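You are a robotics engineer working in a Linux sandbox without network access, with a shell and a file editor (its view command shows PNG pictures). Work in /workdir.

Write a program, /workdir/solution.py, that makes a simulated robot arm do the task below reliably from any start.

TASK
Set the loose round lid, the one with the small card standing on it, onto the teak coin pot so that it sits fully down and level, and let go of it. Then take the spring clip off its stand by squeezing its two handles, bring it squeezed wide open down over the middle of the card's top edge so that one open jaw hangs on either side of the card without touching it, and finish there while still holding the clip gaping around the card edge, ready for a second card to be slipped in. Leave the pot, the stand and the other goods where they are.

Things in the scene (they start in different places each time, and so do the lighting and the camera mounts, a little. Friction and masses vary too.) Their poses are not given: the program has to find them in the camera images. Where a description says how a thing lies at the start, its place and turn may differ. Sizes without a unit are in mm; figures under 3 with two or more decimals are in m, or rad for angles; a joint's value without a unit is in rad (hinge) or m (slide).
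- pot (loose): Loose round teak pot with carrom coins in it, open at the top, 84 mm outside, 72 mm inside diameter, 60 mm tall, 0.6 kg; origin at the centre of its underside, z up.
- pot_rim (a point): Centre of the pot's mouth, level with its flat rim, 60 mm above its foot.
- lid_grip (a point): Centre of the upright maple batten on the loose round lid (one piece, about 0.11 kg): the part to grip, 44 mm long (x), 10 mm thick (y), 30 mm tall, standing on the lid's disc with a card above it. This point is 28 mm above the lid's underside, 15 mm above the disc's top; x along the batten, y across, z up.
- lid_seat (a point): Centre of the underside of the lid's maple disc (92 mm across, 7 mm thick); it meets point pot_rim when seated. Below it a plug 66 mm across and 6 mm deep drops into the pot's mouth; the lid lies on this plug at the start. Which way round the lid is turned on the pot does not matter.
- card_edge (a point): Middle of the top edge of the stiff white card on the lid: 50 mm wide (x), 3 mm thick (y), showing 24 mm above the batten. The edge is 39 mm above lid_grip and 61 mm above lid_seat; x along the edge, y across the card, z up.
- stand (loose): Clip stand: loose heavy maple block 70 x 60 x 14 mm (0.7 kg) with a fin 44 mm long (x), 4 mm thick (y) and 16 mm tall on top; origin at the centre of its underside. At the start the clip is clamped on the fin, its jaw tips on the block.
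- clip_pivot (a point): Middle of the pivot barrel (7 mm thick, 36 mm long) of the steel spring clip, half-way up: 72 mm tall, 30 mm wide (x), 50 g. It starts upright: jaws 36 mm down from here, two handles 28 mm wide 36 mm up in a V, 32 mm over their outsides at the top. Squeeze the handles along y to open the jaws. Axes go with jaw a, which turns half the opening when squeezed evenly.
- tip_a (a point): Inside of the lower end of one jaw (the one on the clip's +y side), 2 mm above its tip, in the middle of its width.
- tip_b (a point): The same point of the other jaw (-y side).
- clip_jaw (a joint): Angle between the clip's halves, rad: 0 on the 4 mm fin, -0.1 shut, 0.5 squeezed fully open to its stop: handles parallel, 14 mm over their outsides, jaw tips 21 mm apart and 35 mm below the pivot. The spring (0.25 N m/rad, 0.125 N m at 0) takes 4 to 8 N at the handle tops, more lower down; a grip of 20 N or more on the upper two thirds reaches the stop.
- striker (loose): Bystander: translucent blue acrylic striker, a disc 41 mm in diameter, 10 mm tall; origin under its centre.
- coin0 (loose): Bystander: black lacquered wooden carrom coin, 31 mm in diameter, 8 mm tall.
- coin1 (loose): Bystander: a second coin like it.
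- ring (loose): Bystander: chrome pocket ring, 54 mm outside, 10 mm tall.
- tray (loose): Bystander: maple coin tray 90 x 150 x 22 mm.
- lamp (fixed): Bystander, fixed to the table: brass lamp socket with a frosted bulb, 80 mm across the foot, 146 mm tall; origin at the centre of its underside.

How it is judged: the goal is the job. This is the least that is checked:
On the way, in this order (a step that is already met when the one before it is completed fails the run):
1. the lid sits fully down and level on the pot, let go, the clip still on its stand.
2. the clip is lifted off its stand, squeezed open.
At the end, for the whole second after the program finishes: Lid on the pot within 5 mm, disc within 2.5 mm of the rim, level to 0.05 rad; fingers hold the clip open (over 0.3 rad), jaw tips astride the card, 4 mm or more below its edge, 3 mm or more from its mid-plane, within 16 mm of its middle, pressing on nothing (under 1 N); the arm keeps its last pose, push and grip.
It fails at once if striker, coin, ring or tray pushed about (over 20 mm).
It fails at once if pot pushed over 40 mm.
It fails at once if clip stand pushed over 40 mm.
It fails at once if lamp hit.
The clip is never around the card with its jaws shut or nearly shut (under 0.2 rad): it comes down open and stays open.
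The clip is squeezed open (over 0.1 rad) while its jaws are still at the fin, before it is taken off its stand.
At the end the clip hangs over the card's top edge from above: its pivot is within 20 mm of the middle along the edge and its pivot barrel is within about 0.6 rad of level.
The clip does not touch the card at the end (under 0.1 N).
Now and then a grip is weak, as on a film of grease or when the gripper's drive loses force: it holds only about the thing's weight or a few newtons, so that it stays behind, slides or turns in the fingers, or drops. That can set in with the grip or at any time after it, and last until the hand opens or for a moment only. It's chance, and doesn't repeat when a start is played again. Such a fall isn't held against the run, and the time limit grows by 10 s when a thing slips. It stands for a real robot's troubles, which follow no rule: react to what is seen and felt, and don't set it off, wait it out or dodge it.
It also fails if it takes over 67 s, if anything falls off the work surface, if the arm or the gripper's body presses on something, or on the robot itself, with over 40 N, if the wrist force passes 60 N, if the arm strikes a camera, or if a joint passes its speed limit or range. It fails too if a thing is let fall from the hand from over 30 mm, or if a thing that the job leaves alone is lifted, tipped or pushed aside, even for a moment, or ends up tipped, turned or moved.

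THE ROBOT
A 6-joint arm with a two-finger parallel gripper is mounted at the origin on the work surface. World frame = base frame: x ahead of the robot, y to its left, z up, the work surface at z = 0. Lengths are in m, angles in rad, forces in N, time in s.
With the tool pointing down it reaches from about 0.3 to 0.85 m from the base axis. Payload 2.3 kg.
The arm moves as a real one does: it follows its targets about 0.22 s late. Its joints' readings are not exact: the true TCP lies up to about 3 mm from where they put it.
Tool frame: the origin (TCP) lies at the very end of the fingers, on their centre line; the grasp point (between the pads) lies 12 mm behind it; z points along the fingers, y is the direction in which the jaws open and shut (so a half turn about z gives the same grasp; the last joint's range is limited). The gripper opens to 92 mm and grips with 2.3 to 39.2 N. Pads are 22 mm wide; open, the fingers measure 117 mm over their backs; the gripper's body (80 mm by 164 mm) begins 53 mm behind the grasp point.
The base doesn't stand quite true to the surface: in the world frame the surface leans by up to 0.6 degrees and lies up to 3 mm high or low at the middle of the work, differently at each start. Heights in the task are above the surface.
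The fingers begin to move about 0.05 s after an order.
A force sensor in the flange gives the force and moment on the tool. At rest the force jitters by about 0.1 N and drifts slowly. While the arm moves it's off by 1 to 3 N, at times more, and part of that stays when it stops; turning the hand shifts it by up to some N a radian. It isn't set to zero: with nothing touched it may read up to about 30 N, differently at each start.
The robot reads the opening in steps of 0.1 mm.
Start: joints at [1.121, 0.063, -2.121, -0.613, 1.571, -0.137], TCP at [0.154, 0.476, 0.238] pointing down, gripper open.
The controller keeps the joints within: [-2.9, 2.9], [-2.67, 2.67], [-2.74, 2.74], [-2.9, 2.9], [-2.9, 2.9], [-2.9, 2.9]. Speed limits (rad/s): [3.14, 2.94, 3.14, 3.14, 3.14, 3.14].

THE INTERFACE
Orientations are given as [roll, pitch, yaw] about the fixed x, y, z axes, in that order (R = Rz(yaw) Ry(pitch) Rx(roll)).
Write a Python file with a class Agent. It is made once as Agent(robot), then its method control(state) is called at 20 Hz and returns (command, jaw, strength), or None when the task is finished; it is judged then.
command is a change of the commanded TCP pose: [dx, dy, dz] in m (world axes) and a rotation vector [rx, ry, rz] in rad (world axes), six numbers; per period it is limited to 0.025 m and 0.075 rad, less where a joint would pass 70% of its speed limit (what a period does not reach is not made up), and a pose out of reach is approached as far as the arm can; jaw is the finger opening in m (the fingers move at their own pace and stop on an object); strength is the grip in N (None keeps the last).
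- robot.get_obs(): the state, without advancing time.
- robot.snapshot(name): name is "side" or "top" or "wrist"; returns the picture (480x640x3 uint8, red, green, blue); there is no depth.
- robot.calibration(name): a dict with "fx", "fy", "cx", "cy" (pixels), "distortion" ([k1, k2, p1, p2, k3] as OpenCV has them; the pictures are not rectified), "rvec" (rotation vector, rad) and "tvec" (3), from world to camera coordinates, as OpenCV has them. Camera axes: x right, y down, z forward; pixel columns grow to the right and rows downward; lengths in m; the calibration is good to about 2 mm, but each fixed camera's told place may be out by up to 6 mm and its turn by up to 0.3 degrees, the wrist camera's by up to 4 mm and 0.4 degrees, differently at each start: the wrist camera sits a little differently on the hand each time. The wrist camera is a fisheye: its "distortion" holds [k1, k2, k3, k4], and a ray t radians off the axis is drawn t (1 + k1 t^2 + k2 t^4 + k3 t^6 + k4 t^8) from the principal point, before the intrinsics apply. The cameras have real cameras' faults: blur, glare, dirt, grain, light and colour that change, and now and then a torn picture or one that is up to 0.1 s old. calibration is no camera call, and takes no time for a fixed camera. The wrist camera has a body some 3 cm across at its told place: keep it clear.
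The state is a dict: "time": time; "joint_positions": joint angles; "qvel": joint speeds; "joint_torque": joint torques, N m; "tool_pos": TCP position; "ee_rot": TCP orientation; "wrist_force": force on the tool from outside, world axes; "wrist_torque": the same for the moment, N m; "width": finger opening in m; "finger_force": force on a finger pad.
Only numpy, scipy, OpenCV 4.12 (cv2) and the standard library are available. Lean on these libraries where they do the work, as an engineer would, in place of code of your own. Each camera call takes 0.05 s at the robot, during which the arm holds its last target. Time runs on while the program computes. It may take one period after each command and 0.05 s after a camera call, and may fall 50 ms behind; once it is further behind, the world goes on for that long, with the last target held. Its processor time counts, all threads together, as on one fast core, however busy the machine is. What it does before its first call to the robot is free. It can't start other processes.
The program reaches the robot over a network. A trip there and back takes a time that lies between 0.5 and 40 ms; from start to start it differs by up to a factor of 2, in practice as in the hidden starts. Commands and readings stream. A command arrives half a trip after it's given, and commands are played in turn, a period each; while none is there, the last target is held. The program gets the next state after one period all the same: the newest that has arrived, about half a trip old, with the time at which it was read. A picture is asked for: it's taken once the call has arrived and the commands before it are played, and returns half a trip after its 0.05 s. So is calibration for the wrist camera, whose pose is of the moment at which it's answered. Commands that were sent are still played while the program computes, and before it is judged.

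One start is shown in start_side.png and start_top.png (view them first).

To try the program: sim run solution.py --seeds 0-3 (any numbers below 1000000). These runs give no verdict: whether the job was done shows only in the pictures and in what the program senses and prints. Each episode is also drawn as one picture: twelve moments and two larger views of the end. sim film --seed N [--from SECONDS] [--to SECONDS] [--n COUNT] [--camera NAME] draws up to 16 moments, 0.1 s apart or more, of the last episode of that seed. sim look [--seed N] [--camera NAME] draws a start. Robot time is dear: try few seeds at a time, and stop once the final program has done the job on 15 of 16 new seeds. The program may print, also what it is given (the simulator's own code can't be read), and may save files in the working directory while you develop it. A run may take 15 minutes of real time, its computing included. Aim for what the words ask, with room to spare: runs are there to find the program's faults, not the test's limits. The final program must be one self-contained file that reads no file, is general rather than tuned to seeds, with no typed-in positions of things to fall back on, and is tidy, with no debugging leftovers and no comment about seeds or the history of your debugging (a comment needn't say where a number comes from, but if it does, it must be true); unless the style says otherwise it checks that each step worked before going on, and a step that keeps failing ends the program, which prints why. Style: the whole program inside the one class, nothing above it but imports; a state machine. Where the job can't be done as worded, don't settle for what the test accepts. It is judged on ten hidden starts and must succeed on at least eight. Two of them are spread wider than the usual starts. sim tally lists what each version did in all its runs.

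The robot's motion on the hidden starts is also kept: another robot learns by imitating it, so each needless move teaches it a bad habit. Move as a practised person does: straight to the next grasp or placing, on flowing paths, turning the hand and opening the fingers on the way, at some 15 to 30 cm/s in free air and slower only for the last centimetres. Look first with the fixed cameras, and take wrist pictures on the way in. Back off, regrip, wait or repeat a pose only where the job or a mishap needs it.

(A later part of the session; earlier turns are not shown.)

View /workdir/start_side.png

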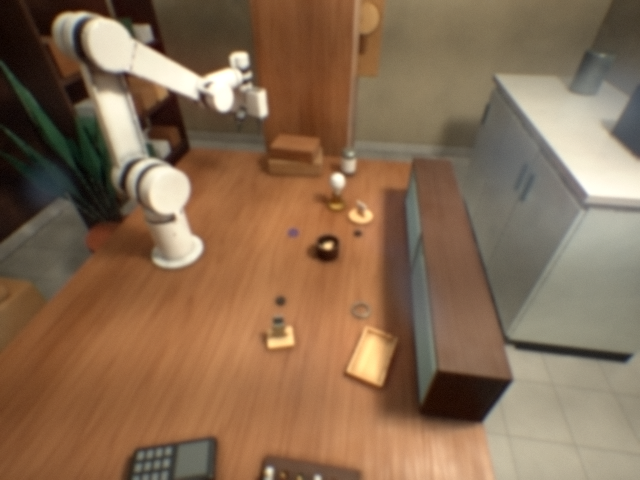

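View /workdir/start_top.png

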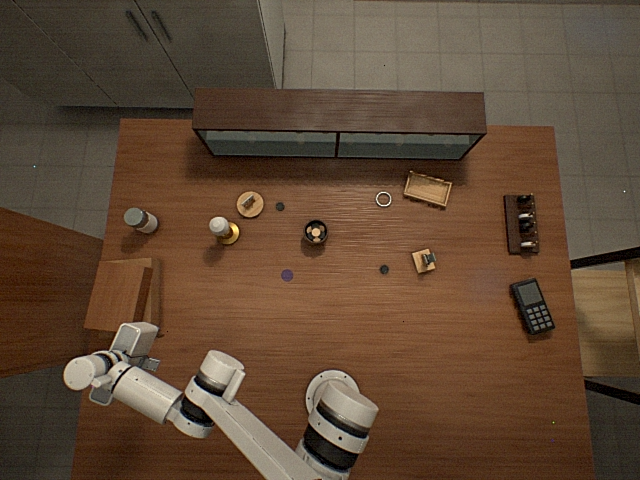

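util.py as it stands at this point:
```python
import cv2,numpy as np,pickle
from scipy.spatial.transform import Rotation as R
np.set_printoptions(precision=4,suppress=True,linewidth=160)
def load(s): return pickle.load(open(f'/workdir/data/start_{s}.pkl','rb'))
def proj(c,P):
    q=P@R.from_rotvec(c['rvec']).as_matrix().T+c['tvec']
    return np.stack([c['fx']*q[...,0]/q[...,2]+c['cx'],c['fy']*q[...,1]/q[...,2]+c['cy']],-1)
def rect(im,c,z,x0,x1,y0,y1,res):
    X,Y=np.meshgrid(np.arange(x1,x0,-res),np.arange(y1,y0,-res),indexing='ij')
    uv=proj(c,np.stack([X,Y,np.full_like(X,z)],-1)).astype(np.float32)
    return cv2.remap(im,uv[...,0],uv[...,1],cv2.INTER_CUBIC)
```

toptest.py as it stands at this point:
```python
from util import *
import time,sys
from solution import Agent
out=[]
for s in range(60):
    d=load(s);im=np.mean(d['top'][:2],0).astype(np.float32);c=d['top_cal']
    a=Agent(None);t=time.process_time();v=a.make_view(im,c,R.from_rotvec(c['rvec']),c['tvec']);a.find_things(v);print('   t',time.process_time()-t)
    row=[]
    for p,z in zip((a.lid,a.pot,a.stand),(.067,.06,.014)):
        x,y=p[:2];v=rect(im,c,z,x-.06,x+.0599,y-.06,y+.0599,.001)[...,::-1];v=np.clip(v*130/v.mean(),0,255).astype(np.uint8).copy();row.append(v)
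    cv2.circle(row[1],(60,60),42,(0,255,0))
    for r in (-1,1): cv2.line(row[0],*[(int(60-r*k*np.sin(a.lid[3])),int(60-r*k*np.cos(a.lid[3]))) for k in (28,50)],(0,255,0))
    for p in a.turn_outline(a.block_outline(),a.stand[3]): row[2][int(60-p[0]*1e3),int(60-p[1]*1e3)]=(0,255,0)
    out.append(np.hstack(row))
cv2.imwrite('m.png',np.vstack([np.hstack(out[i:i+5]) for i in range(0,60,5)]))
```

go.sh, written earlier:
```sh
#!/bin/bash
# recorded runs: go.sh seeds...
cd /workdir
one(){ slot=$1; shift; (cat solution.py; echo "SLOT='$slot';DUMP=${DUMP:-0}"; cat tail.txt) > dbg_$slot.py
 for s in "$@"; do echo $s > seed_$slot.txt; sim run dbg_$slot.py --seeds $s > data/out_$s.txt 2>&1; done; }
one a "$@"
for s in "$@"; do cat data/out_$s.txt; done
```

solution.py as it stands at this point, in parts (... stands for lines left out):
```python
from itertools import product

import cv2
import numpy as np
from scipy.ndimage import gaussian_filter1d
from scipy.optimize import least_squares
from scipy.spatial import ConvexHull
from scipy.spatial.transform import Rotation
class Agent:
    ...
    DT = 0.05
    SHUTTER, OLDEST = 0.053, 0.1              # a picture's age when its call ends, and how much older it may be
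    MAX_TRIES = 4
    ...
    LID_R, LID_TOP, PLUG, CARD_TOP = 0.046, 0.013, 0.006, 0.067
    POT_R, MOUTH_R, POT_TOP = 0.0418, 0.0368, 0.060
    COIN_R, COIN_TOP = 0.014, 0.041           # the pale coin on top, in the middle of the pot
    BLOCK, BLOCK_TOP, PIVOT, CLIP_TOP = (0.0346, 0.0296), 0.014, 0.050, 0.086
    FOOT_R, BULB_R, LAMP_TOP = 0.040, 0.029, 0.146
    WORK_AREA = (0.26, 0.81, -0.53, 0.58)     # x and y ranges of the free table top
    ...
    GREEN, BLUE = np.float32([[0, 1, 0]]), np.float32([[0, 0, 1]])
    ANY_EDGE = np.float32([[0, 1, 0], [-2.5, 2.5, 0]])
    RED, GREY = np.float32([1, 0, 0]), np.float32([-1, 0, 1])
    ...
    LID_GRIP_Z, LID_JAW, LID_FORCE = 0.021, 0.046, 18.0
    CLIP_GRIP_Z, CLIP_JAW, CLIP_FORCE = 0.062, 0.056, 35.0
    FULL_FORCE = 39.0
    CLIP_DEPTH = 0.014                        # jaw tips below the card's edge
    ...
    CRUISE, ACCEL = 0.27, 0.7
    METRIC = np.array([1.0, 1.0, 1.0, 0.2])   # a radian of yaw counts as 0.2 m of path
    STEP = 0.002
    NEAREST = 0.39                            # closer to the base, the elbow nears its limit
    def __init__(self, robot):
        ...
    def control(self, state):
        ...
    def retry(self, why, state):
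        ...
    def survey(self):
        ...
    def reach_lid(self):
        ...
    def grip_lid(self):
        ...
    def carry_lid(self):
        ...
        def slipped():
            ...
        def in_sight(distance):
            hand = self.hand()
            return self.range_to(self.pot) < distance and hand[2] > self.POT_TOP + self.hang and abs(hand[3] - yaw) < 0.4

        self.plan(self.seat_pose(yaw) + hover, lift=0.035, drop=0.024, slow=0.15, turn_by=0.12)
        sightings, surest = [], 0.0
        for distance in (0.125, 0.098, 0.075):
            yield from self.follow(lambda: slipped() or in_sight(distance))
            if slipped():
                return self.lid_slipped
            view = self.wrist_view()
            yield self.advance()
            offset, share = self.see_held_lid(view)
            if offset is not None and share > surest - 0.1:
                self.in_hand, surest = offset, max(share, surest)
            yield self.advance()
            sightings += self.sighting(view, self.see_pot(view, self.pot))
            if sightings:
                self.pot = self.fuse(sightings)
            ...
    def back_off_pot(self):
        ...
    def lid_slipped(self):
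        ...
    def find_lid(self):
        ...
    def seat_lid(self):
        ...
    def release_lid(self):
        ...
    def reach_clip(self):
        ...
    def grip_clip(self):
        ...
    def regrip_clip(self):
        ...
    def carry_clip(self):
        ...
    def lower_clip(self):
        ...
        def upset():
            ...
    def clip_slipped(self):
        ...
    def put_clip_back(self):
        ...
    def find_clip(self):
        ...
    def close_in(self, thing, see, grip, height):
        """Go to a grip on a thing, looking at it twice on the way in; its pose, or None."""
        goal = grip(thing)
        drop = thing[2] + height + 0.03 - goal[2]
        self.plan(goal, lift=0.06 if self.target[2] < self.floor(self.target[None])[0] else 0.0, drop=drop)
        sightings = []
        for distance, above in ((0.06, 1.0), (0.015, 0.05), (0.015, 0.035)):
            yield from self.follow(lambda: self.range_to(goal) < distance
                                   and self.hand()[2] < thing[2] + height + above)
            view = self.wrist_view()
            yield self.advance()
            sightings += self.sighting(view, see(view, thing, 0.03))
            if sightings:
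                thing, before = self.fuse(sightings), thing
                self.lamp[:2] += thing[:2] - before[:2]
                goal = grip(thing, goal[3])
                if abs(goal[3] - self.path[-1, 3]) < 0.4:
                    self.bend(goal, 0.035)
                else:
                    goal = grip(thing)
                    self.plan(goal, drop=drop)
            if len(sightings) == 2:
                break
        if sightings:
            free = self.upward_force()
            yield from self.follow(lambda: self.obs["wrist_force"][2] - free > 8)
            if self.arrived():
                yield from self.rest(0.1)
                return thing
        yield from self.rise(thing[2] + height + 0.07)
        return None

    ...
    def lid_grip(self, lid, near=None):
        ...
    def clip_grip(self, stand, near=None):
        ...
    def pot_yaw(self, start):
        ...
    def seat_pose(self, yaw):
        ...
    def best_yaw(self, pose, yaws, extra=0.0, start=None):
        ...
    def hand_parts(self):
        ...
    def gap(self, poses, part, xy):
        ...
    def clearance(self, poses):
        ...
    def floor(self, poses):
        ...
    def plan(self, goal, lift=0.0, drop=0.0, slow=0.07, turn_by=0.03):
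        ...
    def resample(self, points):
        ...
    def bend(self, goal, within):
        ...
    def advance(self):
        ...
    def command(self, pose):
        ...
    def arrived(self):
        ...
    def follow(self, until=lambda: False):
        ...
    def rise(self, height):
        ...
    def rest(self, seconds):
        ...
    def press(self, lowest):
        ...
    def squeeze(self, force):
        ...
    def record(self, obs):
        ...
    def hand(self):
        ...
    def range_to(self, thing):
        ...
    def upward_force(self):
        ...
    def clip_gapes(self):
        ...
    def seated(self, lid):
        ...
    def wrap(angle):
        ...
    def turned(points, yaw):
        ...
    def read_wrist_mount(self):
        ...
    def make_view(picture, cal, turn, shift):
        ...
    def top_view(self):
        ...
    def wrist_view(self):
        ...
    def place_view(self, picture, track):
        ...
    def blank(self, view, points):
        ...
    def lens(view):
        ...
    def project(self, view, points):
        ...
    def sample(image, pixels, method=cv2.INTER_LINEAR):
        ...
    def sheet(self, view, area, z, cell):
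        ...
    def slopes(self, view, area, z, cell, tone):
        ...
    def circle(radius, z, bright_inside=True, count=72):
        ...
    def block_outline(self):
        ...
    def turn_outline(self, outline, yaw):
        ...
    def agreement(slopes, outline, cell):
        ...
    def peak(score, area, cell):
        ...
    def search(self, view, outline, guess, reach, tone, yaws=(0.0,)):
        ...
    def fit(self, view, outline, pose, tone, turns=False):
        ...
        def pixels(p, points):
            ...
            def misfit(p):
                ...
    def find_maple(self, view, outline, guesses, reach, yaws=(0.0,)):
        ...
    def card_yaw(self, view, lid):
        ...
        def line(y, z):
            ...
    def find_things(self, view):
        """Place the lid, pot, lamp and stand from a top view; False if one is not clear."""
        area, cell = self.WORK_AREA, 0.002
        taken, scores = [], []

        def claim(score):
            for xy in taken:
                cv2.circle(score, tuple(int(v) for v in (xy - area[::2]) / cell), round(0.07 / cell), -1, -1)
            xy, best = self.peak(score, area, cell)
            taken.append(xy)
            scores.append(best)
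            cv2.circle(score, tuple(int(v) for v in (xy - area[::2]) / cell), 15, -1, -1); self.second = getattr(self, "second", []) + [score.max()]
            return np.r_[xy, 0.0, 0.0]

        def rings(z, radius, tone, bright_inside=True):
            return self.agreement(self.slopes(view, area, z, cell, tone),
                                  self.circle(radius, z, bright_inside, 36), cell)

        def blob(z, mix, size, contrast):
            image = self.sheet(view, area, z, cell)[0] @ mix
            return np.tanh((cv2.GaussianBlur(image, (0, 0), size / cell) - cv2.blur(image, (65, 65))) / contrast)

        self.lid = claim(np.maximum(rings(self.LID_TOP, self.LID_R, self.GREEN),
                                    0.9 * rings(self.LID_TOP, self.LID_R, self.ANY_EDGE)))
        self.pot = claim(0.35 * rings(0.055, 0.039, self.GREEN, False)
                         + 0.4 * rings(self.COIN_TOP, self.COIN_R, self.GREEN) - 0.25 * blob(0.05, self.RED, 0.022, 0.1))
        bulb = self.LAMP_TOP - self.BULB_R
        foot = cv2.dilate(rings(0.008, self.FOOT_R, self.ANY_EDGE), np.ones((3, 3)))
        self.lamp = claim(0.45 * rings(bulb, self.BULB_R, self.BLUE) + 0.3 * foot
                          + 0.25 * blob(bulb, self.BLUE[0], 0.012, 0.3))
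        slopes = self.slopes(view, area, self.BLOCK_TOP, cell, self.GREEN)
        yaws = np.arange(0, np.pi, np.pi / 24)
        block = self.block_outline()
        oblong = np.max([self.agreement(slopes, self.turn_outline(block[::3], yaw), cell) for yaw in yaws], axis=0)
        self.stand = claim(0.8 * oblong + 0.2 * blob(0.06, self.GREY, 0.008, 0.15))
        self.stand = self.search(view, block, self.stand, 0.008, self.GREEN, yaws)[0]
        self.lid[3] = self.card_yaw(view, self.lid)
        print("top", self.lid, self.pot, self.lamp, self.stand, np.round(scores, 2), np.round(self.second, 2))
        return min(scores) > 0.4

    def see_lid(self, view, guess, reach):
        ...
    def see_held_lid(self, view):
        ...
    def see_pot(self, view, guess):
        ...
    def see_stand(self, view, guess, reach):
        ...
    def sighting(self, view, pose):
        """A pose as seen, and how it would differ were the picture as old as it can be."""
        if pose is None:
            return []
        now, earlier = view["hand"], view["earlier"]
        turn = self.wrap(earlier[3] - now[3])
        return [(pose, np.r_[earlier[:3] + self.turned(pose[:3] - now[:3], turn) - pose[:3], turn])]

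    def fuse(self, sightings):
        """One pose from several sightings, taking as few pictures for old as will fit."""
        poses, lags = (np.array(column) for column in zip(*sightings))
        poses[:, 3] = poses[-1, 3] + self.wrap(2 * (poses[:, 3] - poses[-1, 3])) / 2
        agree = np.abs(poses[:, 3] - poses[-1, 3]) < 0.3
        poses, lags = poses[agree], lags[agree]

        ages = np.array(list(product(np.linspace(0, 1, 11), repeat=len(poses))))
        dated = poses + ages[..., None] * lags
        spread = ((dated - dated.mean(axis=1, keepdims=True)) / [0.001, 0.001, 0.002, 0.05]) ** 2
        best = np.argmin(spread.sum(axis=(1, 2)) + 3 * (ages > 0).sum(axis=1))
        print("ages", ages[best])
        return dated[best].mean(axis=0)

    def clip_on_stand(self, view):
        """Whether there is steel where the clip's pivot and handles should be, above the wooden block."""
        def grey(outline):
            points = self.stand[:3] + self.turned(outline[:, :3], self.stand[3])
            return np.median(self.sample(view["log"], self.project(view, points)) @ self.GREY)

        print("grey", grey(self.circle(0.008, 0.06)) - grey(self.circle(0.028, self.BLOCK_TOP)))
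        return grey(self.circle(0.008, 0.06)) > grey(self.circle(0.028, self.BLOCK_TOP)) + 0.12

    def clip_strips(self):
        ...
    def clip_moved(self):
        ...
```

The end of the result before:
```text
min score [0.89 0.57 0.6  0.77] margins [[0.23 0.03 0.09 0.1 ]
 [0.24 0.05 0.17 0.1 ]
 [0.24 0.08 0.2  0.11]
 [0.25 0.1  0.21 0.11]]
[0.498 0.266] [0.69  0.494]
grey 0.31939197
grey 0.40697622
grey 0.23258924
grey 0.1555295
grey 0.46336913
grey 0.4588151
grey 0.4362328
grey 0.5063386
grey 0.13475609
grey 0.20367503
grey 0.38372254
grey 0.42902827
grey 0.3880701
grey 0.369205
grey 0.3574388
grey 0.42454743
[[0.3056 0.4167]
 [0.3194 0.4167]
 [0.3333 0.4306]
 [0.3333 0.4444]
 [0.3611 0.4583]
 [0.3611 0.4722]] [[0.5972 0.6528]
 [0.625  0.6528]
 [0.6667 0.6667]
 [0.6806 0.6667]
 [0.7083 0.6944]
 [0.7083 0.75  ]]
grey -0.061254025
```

```bash
cd /workdir; cat > pottest.py <<'E'
from util import *
from solution import Agent
import io,contextlib
area,cell=Agent.WORK_AREA,.002
F=[];rows=[]
for s in range(60):
    d=load(s);im=np.mean(d['top'][:2],0).astype(np.float32);c=d['top_cal']
    a=Agent(None);v=a.make_view(im,c,R.from_rotvec(c['rvec']),c['tvec'])
    with contextlib.redirect_stdout(io.StringIO()):a.find_things(v)
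    def rings(z,r,t,b=True): return a.agreement(a.slopes(v,area,z,cell,t),a.circle(r,z,b,36),cell)
    img=a.sheet(v,area,.05,cell)[0]@a.RED
    k=np.zeros((41,41),np.float32);cv2.circle(k,(20,20),18,1,-1);cv2.circle(k,(20,20),9,0,-1);k/=k.sum()
    dark=np.tanh((cv2.blur(img,(65,65))-cv2.filter2D(img,-1,k))/.25)
    A,B=rings(.055,.039,a.GREEN,False),rings(.041,.014,a.GREEN)
    f=[A,B,dark,rings(.06,.036,a.GREEN,False)]
    m=np.ones_like(A,np.uint8);ij=lambda p:tuple(int(x) for x in (p[:2]-area[::2])/cell);cv2.circle(m,ij(a.lid),35,0,-1);t=np.zeros_like(m);cv2.circle(t,ij(a.pot),8,1,-1);cv2.circle(m,ij(a.pot),15,0,-1)
    F.append((f,m>0,t>0))
    if a.second[1]>.5: 
        S=np.where(m,.4*A+.4*B,0);print(s,a.pot,a.second[1],a.peak(S,area,cell))
for w in ((.35,.4,.25,0),(.3,.35,.35,0),(.2,.4,.4,0),(0,.4,.3,.3),(.15,.4,.3,.15)):
    r=np.array([(lambda S:(S[t].max(),S[t].max()-S[m].max()))(sum(x*y for x,y in zip(w,f))) for f,m,t in F]);print(w,r[:,0].min(),np.sort(r[:,1])[:5])
E
python3 pottest.py
```

```text
0 [ 0.418 -0.314  0.     0.   ] 0.66378754 (array([ 0.664, -0.118]), 0.4987727105617523)
1 [0.4   0.184 0.    0.   ] 0.60554683 (array([ 0.696, -0.12 ]), 0.4505217671394348)
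2 [ 0.62  -0.114  0.     0.   ] 0.54711294 (array([ 0.712, -0.072]), 0.4280606806278229)
3 [0.39  0.332 0.    0.   ] 0.54520535 (array([ 0.578, -0.038]), 0.40991365909576416)
4 [0.592 0.    0.    0.   ] 0.5666977 (array([ 0.642, -0.19 ]), 0.43424853682518005)
5 [ 0.478 -0.206  0.     0.   ] 0.64995813 (array([ 0.62, -0.18]), 0.5147890448570251)
6 [ 0.578 -0.26   0.     0.   ] 0.57284534 (array([ 0.648, -0.138]), 0.41214796900749207)
7 [ 0.462 -0.338  0.     0.   ] 0.66466796 (array([ 0.67 , -0.146]), 0.49144649505615234)
8 [0.442 0.07  0.    0.   ] 0.68952984 (array([ 0.628, -0.166]), 0.5437893867492676)
9 [ 0.508 -0.244  0.     0.   ] 0.55787647 (array([ 0.604, -0.18 ]), 0.4592429995536804)
10 [ 0.438 -0.22   0.     0.   ] 0.60590976 (array([ 0.668, -0.152]), 0.45656299591064453)
11 [ 0.4   -0.114  0.     0.   ] 0.62575835 (array([ 0.62 , -0.128]), 0.5296918749809265)
12 [ 0.5   -0.168  0.     0.   ] 0.6213795 (array([ 0.604, -0.114]), 0.49099427461624146)
13 [ 0.492 -0.202  0.     0.   ] 0.54612255 (array([ 0.624, -0.148]), 0.4600106179714203)
14 [0.422 0.158 0.    0.   ] 0.5102932 (array([ 0.66 , -0.092]), 0.387342244386673)
15 [0.67  0.012 0.    0.   ] 0.62041974 (array([ 0.654, -0.124]), 0.5230457186698914)
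16 [ 0.36 -0.3   0.    0.  ] 0.51068026 (array([ 0.668, -0.164]), 0.3923712968826294)
17 [ 0.598 -0.14   0.     0.   ] 0.5544944 (array([ 0.682, -0.162]), 0.4499248266220093)
18 [ 0.512 -0.012  0.     0.   ] 0.57390904 (array([0.536, 0.286]), 0.43643152713775635)
19 [0.464 0.194 0.    0.   ] 0.56553125 (array([0.648, 0.256]), 0.44774484634399414)
20 [ 0.5   -0.046  0.     0.   ] 0.65551025 (array([ 0.618, -0.208]), 0.517117977142334)
21 [ 0.408 -0.348  0.     0.   ] 0.6055068 (array([0.498, 0.28 ]), 0.42502087354660034)
22 [ 0.43  -0.256  0.     0.   ] 0.59109926 (array([0.466, 0.346]), 0.43727388978004456)
23 [0.648 0.    0.    0.   ] 0.54098237 (array([ 0.704, -0.038]), 0.49484947323799133)
24 [ 0.576 -0.062  0.     0.   ] 0.6405786 (array([ 0.67 , -0.104]), 0.5405657291412354)
25 [ 0.418 -0.322  0.     0.   ] 0.5466878 (array([ 0.664, -0.156]), 0.42003488540649414)
26 [0.598 0.28  0.    0.   ] 0.588822 (array([ 0.666, -0.128]), 0.43848153948783875)
27 [0.626 0.078 0.    0.   ] 0.5738137 (array([0.496, 0.378]), 0.3775874972343445)
29 [0.626 0.094 0.    0.   ] 0.6538445 (array([ 0.6  , -0.124]), 0.480927973985672)
30 [ 0.422 -0.174  0.     0.   ] 0.6641692 (array([ 0.66 , -0.172]), 0.5044925808906555)
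31 [ 0.586 -0.282  0.     0.   ] 0.6035502 (array([ 0.628, -0.14 ]), 0.4722011089324951)
32 [ 0.596 -0.034  0.     0.   ] 0.61884725 (array([0.482, 0.364]), 0.4601701498031616)
33 [ 0.464 -0.128  0.     0.   ] 0.5883914 (array([0.634, 0.032]), 0.44162869453430176)
34 [0.618 0.024 0.    0.   ] 0.59771943 (array([ 0.612, -0.122]), 0.4487854838371277)
35 [ 0.51  -0.296  0.     0.   ] 0.6100815 (array([ 0.582, -0.154]), 0.4437716007232666)
36 [0.43 0.13 0.   0.  ] 0.50933766 (array([ 0.626, -0.178]), 0.4758639335632324)
37 [ 0.53  -0.074  0.     0.   ] 0.5963338 (array([ 0.634, -0.152]), 0.43959033489227295)
38 [ 0.59  -0.076  0.     0.   ] 0.56295353 (array([ 0.602, -0.166]), 0.4320547878742218)
39 [0.364 0.228 0.    0.   ] 0.5110811 (array([ 0.682, -0.144]), 0.45950233936309814)
40 [0.502 0.314 0.    0.   ] 0.63330406 (array([ 0.63 , -0.148]), 0.4834732115268707)
41 [ 0.57  -0.188  0.     0.   ] 0.5060149 (array([ 0.67 , -0.186]), 0.5529143214225769)
42 [ 0.586 -0.038  0.     0.   ] 0.6976625 (array([ 0.676, -0.136]), 0.5332038998603821)
43 [0.36  0.308 0.    0.   ] 0.6247451 (array([ 0.642, -0.138]), 0.4528067111968994)
44 [0.534 0.232 0.    0.   ] 0.6392176 (array([ 0.646, -0.182]), 0.5108226537704468)
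45 [ 0.44  -0.212  0.     0.   ] 0.6014618 (array([ 0.684, -0.198]), 0.4256629943847656)
46 [ 0.606 -0.134  0.     0.   ] 0.6050168 (array([ 0.686, -0.178]), 0.5331528186798096)
47 [0.588 0.238 0.    0.   ] 0.5873983 (array([ 0.56, -0.05]), 0.42818552255630493)
48 [ 0.496 -0.014  0.     0.   ] 0.65005946 (array([ 0.638, -0.17 ]), 0.49970269203186035)
49 [0.588 0.284 0.    0.   ] 0.6390255 (array([ 0.606, -0.178]), 0.47221487760543823)
50 [ 0.466 -0.348  0.     0.   ] 0.6435266 (array([ 0.628, -0.154]), 0.48735588788986206)
51 [0.626 0.102 0.    0.   ] 0.6472701 (array([ 0.61 , -0.146]), 0.47956734895706177)
52 [0.502 0.184 0.    0.   ] 0.6550608 (array([ 0.64 , -0.122]), 0.48866915702819824)
53 [ 0.528 -0.004  0.     0.   ] 0.59822905 (array([ 0.586, -0.16 ]), 0.4981418251991272)
54 [0.518 0.192 0.    0.   ] 0.67500126 (array([ 0.654, -0.18 ]), 0.5019325017929077)
55 [ 0.424 -0.298  0.     0.   ] 0.6317779 (array([ 0.648, -0.126]), 0.5063650608062744)
56 [ 0.446 -0.166  0.     0.   ] 0.60640025 (array([ 0.656, -0.13 ]), 0.513258695602417)
57 [ 0.63  -0.016  0.     0.   ] 0.61704016 (array([ 0.67 , -0.148]), 0.5012685656547546)
58 [0.492 0.152 0.    0.   ] 0.61279035 (array([ 0.628, -0.174]), 0.4680352210998535)
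59 [0.442 0.282 0.    0.   ] 0.6835569 (array([ 0.674, -0.164]), 0.5032281875610352)
(0.35, 0.4, 0.25, 0) 0.5251108 [-0.1666  0.1597  0.1896  0.1955  0.2042]
(0.3, 0.35, 0.35, 0) 0.56403005 [-0.1499  0.1857  0.1929  0.2326  0.2337]
(0.2, 0.4, 0.4, 0) 0.5951282 [-0.1829  0.2118  0.2411  0.242   0.2455]
(0, 0.4, 0.3, 0.3) 0.5732199 [-0.2683  0.238   0.2443  0.25    0.2563]
(0.15, 0.4, 0.3, 0.15) 0.5518249 [-0.2292  0.1958  0.228   0.2306  0.2389]
```

```bash
cd /workdir; python3 - <<'E'
s=open('pottest.py').read()
s=s.replace("    def rings","    if s==23:a.pot[:2]=.704,-.038\n    def rings")
s=s.replace("    f=[A,B,dark,rings(.06,.036,a.GREEN,False)]","""    cs=d['side_cal'];vs=a.make_view(d['side'][0],cs,R.from_rotvec(cs['rvec']),cs['tvec']);si=a.sheet(vs,area,.03,cell)[0]@a.RED
    sd=np.tanh((cv2.blur(si,(95,95))-cv2.GaussianBlur(si,(0,0),8))/.4)
    f=[A,B,dark,rings(.06,.036,a.GREEN,False),sd]""")
s=s[:s.index("    if a.second")]+'''for w in ((.35,.4,.25,0,0),(.5,.5,0,0,0),(.2,.4,.4,0,0),(.3,.35,.15,0,.2),(.25,.3,.15,0,.3),(.3,.35,0,0,.35),(.25,.35,.2,0,.2)):
    r=np.array([(lambda S:(S[t].max(),S[t].max()-S[m].max()))(sum(x*y for x,y in zip(w,f))) for f,m,t in F]);print(w,r[:,0].min(),np.sort(r[:,1])[:5],np.argsort(r[:,1])[:5])
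'''
open('pottest.py','w').write(s)
E
python3 pottest.py
```

```text
(0.35, 0.4, 0.25, 0, 0) 0.69175833 [0.1331 0.1597 0.1896 0.1955 0.2042] [23 59 50 44 27]
(0.5, 0.5, 0, 0, 0) 0.6185618 [0.0424 0.0476 0.0528 0.0582 0.0711] [41 15 50 23 42]
(0.2, 0.4, 0.4, 0, 0) 0.778053 [0.1829 0.2118 0.2411 0.242  0.2455] [23 59  3 49 21]
(0.3, 0.35, 0.15, 0, 0.2) 0.5289716 [0.0473 0.0594 0.1251 0.1438 0.1441] [27 23 32 30 17]
(0.25, 0.3, 0.15, 0, 0.3) 0.45868617 [-0.0492 -0.0153  0.0094  0.0179  0.0615] [27 23 32 17 47]
(0.3, 0.35, 0, 0, 0.35) 0.40255454 [-0.0984 -0.0443 -0.0387 -0.025   0.0204] [27 23 32 17 47]
(0.25, 0.35, 0.2, 0, 0.2) 0.55773646 [0.065  0.0747 0.1181 0.1391 0.148 ] [27 23 32 30 47]
```

```bash
cd /workdir; python3 - <<'E'
s=open('solution.py').read()
def rep(a,b):
    global s
    assert s.count(a)==1,(s.count(a),a)
    s=s.replace(a,b)
def between(a,b,new):
    global s
    i=s.index(a);j=s.index(b,i) if b else len(s);s=s[:i]+new+s[j:]
between("        def blob(","        slopes = self.slopes(view, area, self.BLOCK_TOP",'''        def patch(z, mix, inner, outer, contrast):
            """How far a ring-shaped patch stands out from its surroundings (-1 to 1)."""
            image = self.sheet(view, area, z, cell)[0] @ mix
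            radius = np.hypot(*np.mgrid[-20:21, -20:21]) * cell
            kernel = np.float32((inner <= radius) & (radius <= outer))
            return np.tanh((cv2.filter2D(image, -1, kernel / kernel.sum()) - cv2.blur(image, (65, 65))) / contrast)

        self.lid = claim(np.maximum(rings(self.LID_TOP, self.LID_R, self.GREEN),
                                    0.9 * rings(self.LID_TOP, self.LID_R, self.ANY_EDGE)))
        self.pot = claim(0.2 * rings(0.055, 0.039, self.GREEN, False)
                         + 0.4 * rings(self.COIN_TOP, self.COIN_R, self.GREEN)
                         - 0.4 * patch(0.05, self.RED, 0.019, self.MOUTH_R, 0.25))
        bulb = self.LAMP_TOP - self.BULB_R
        foot = cv2.dilate(rings(0.008, self.FOOT_R, self.ANY_EDGE), np.ones((3, 3)))
        self.lamp = claim(0.45 * rings(bulb, self.BULB_R, self.BLUE) + 0.3 * foot
                          + 0.25 * patch(bulb, self.BLUE[0], 0, 0.022, 0.3))
''')
rep("blob(0.06, self.GREY, 0.008, 0.15)","patch(0.06, self.GREY, 0, 0.015, 0.15)")
between("    def fuse(","    def clip_on_stand",'''    def fuse(self, sightings):
        """One pose from the most (and latest) sightings that agree, and how many they are.

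        As few pictures are taken for old as will make them agree.
        """
        for count in range(len(sightings), 0, -1):
            for chosen in combinations(sightings[::-1], count):
                poses, lags = (np.array(column) for column in zip(*chosen))
                poses[:, 3] = poses[0, 3] + self.wrap(2 * (poses[:, 3] - poses[0, 3])) / 2
                ages = np.array(list(product(np.linspace(0, 1, 11), repeat=count)))
                dated = poses + ages[..., None] * lags
                spread = (dated - dated.mean(axis=1, keepdims=True)) / [0.001, 0.001, 0.002, 0.05]
                best = np.argmin((spread ** 2).sum(axis=(1, 2)) + 3 * (ages > 0).sum(axis=1))
                if np.abs(spread[best]).max() < 2.5:
                    print("ages", ages[best], len(sightings))
                    return dated[best].mean(axis=0), count

''')
rep("import product","import combinations, product")
rep("self.pot = self.fuse(sightings)","self.pot = self.fuse(sightings)[0]")
between("            sightings += self.sighting(view, see(","        if sightings:\n            free",'''            sightings += self.sighting(view, see(view, thing, 0.03))
            if not sightings:
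                continue
            seen, agreeing = self.fuse(sightings)
            self.lamp[:2] += seen[:2] - thing[:2]
            thing, goal = seen, grip(seen, goal[3])
            if abs(goal[3] - self.path[-1, 3]) < 0.4:
                self.bend(goal, 0.035)
            else:
                goal = grip(thing)
                self.plan(goal, drop=drop)
            if agreeing > 1:
                break
''')
rep("looking at it twice on the way in","looking at it on the way in")
open('solution.py','w').write(s)
t=open('tail.txt').read()
t=t.replace("        s.D['log'].append","""        if new != name: s.since = st['time']
        if r is not None and FAULT:
            fs, fdt, kind, dur = FAULT
            if not hasattr(s, 'f0') and new == fs and st['time'] - s.since >= fdt: s.f0 = st['time']; s.fw = st['width']; print('  FAULT at', s.f0)
            if hasattr(s, 'f0') and not hasattr(s, 'f1'):
                if s.jaw > 0.02 or st['time'] - s.f0 > dur: s.f1 = 1
                elif kind == 'weak': r = (r[0], r[1], 2.3)
                else: r = (r[0], s.fw + kind, r[2])
        s.D['log'].append""")
open('tail.txt','w').write(t)
E
sed -i "s/DUMP=\${DUMP:-0}\"/DUMP=\${DUMP:-0};FAULT=\${FAULT:-None}\"/" go.sh; cat go.sh
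OMP_NUM_THREADS=1 OPENCV_FOR_THREADS_NUM=1 python3 toptest.py | grep top > t2.txt; python3 - <<'E'
import re,numpy as np
A,B=[np.array([[float(x) for x in re.findall(r'-?\d+\.\d*',l)] for l in open(f)]) for f in ('t2.txt','t.txt')]
m=A[:,16:20]-A[:,20:24];print('min score',A[:,16:20].min(0),'margins',np.sort(m,0)[:3]);print(np.where(np.abs(A-B)[:,:16].max(1)>.008),A[23,4:6])
E
F='grep -v maple\|held\|ages\|^1.run\|printed\|top.\[' 
./go.sh 4 | $F; FAULT="('carry_clip',1.0,'weak',99)" ./go.sh 11 | $F;  FAULT="('carry_lid',0.0,0.001,0.65)" ./go.sh 12 | $F; FAULT="('grip_clip',0.0,'weak',99)" ./go.sh 13 | $F
```

```text
#!/bin/bash
# recorded runs: go.sh seeds...
cd /workdir
one(){ slot=$1; shift; (cat solution.py; echo "SLOT='$slot';DUMP=${DUMP:-0};FAULT=${FAULT:-None}"; cat tail.txt) > dbg_$slot.py
 for s in "$@"; do echo $s > seed_$slot.txt; sim run dbg_$slot.py --seeds $s > data/out_$s.txt 2>&1; done; }
one a "$@"
for s in "$@"; do cat data/out_$s.txt; done
min score [0.89 0.79 0.6  0.77] margins [[0.23 0.21 0.09 0.09]
 [0.24 0.23 0.16 0.09]
 [0.24 0.26 0.19 0.1 ]]
(array([23]),) [ 0.704 -0.038]
seed 4: ran (16.36 s, 0.1 s of it while the program computed)
  peaks (forces smoothed over 0.04 s; joint_speed as a share of its limit): {'wrist_N': 8.67, 'joint_speed': 0.41}
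      0.00 -> reach_lid w=0.0918 f=0.0
    lid [ 0.551   0.1186 -0.0069  1.855 ]
    lid [ 0.5392  0.1282 -0.0033  1.925 ]
      3.69 -> grip_lid w=0.0460 f=0.0
      4.14 -> carry_lid w=0.0099 f=17.9
    pot [ 0.5952  0.0009 -0.0035  0.    ] 0.87 0.73
    pot [ 0.5959  0.0015 -0.003   0.    ] 0.85 0.87
    pot [ 0.5957  0.0016 -0.0025 -0.    ] 0.84 0.88
      7.83 -> seat_lid w=0.0099 f=17.9
    seat True [ 0.0013  0.0003  0.0007 -0.    ]
      8.88 -> release_lid w=0.0099 f=18.0
    lid [ 0.5976  0.0014  0.0511 -0.5177]
    after [ 0.0014 -0.0004  0.0001  0.    ] [ 0.002   0.0001  0.0541 -0.5177]
      9.07 -> reach_clip w=0.0231 f=0.0
      11.72 -> grip_clip w=0.0561 f=0.0
      12.22 -> carry_clip w=0.0135 f=34.9
    barrel 1 0.56061304 0.3653449
      13.88 -> lower_clip w=0.0135 f=34.9
    end -0.2163495334743608
    barrel 1 0.8014276 0.34998327
      14.99 -> None w=0.0135 f=34.9
seed 4 drawn, picture: /workdir/pics/film_78_4.png
seed 11: ran (35.49 s, 0.12 s of it while the program computed)
  peaks (forces smoothed over 0.04 s; joint_speed as a share of its limit): {'wrist_N': 18.36, 'joint_speed': 0.4}
      0.00 -> reach_lid w=0.0918 f=0.0
    lid [ 0.6309 -0.2474 -0.0002  0.84  ]
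    lid [ 0.6349 -0.2543 -0.0082  0.84  ]
      4.91 -> grip_lid w=0.0460 f=0.0
      5.36 -> carry_lid w=0.0099 f=18.0
      5.81 -> lid_slipped w=0.0039 f=0.0
    6.4 s: the lid has left the fingers
      6.41 -> find_lid w=0.0004 f=0.0
    lid None
    lid [ 0.6278 -0.2459 -0.0058  0.875 ]
      8.06 -> reach_lid w=0.0561 f=0.0
    lid [ 0.6277 -0.2458 -0.0056  0.91  ]
    lid [ 0.6279 -0.2454 -0.0047  0.91  ]
      9.94 -> grip_lid w=0.0460 f=0.0
      10.39 -> carry_lid w=0.0099 f=18.0
    pot [ 0.3987 -0.1134 -0.0025 -0.    ] 0.75 0.63
    pot [ 0.4045 -0.1113 -0.0046 -0.    ] 0.78 0.81
    pot [ 0.403  -0.1103 -0.0048 -0.    ] 0.82 0.83
      13.47 -> seat_lid w=0.0099 f=18.0
    seat True [ 0.0009  0.0001  0.0041 -0.    ]
    14.2 s: the plug has met the rim
      14.22 -> back_off_pot w=0.0099 f=18.0
      15.72 -> carry_lid w=0.0099 f=18.0
    pot [ 0.4077 -0.113  -0.0055  0.    ] 0.85 0.87
    pot [ 0.4077 -0.1129 -0.0053  0.    ] 0.87 0.89
    pot [ 0.4071 -0.1123 -0.0054 -0.    ] 0.86 0.72
      17.57 -> seat_lid w=0.0099 f=18.0
    seat True [ 0.001   0.0001 -0.0006  0.0001]
      18.72 -> release_lid w=0.0099 f=18.0
    lid [ 0.4089 -0.1128  0.0486  1.9501]
    after [ 0.0012 -0.0006  0.0013  0.    ] [ 0.0014 -0.0001  0.0541  1.9501]
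      18.92 -> reach_clip w=0.0231 f=0.0
      22.49 -> grip_clip w=0.0561 f=0.0
      22.99 -> carry_clip w=0.0134 f=34.9
      FAULT at 24.0083
      24.06 -> clip_slipped w=0.0235 f=2.2
    24.6 s: the grip on the clip has given
      24.56 -> put_clip_back w=0.0342 f=2.3
      28.41 -> regrip_clip w=0.0342 f=2.3
      30.11 -> grip_clip w=0.0420 f=0.0
      30.51 -> carry_clip w=0.0139 f=34.0
    barrel 1 0.64713 0.37289008
      33.02 -> lower_clip w=0.0139 f=33.9
    end 0.5823458988409413
    barrel 0 0.67181927 0.3548007
      34.13 -> None w=0.0139 f=33.9
seed 11 drawn, picture: /workdir/pics/film_79_11.png
seed 12: ran (22.97 s, 0.11 s of it while the program computed)
  peaks (forces smoothed over 0.04 s; joint_speed as a share of its limit): {'wrist_N': 9.34, 'joint_speed': 0.27}
      0.00 -> reach_lid w=0.0918 f=0.0
    lid [0.5618 0.1682 0.0008 0.665 ]
    lid [ 0.5591  0.1703 -0.0014  0.7   ]
      3.64 -> grip_lid w=0.0460 f=0.0
      4.09 -> carry_lid w=0.0099 f=18.0
      FAULT at 4.0917
      4.94 -> lid_slipped w=0.0040 f=0.0
    5.5 s: the lid has left the fingers
      5.54 -> find_lid w=0.0004 f=0.0
    lid None
    lid [ 0.5604  0.1676 -0.001   0.63  ]
      7.14 -> reach_lid w=0.0561 f=0.0
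    lid [0.5606 0.1673 0.     0.63  ]
    lid [0.5609 0.167  0.0026 0.63  ]
      9.22 -> grip_lid w=0.0460 f=0.0
      9.68 -> carry_lid w=0.0099 f=18.0
    pot [ 0.4979 -0.1695  0.003   0.    ] 0.88 0.63
    pot [ 0.4979 -0.1695  0.0032  0.    ] 0.9 0.72
    pot [ 0.4967 -0.1728  0.0034  0.    ] 0.92 0.86
      13.26 -> seat_lid w=0.0099 f=18.0
    seat True [ 0.0006 -0.0001 -0.0005 -0.    ]
      14.36 -> release_lid w=0.0099 f=18.0
    lid [ 0.4984 -0.1702  0.0565 -1.05  ]
    after [ 0.0008 -0.0006  0.0006  0.    ] [ 0.001  -0.0004  0.0534 -1.0501]
      14.56 -> reach_clip w=0.0231 f=0.0
      17.78 -> grip_clip w=0.0561 f=0.0
      18.28 -> carry_clip w=0.0134 f=35.0
    barrel 1 0.5273211 0.33024275
      20.54 -> lower_clip w=0.0134 f=35.0
    end 0.3794788950893899
    barrel 1 0.48325706 0.24857125
      21.61 -> None w=0.0134 f=35.0
seed 12 drawn, picture: /workdir/pics/film_80_12.png
seed 13: ran (17.41 s, 0.12 s of it while the program computed)
  peaks (forces smoothed over 0.04 s; joint_speed as a share of its limit): {'wrist_N': 9.92, 'joint_speed': 0.28}
      0.00 -> reach_lid w=0.0918 f=0.0
    lid [0.466  0.4073 0.0002 0.175 ]
    lid [ 0.4601  0.4093 -0.0007  0.175 ]
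      3.17 -> grip_lid w=0.0460 f=0.0
      3.62 -> carry_lid w=0.0099 f=18.0
    pot [ 0.4825 -0.2061  0.001   0.    ] 0.85 0.83
    pot [ 0.4823 -0.209   0.0008  0.    ] 0.86 0.89
    pot [ 0.4824 -0.2059  0.0006  0.    ] 0.87 0.93
      7.89 -> seat_lid w=0.0099 f=18.0
    seat True [ 0.0009 -0.     -0.0008 -0.    ]
      9.04 -> release_lid w=0.0099 f=18.0
    lid [ 0.4849 -0.2051  0.0531 -0.8548]
    after [ 0.0006 -0.0005 -0.0002  0.    ] [ 0.001  -0.0002  0.0523 -0.8551]
      9.24 -> reach_clip w=0.0231 f=0.0
      11.97 -> grip_clip w=0.0561 f=0.0
      FAULT at 11.9667
    12.3 s: the clip does not open
      12.32 -> regrip_clip w=0.0310 f=2.3
      12.82 -> grip_clip w=0.0420 f=0.0
      13.22 -> carry_clip w=0.0134 f=35.0
    barrel 1 0.42130107 0.30080095
      14.93 -> lower_clip w=0.0134 f=35.0
    end 0.11738860337250134
    barrel 1 0.47429323 0.22637008
      16.04 -> None w=0.0134 f=35.0
seed 13 drawn, picture: /workdir/pics/film_81_13.png
```

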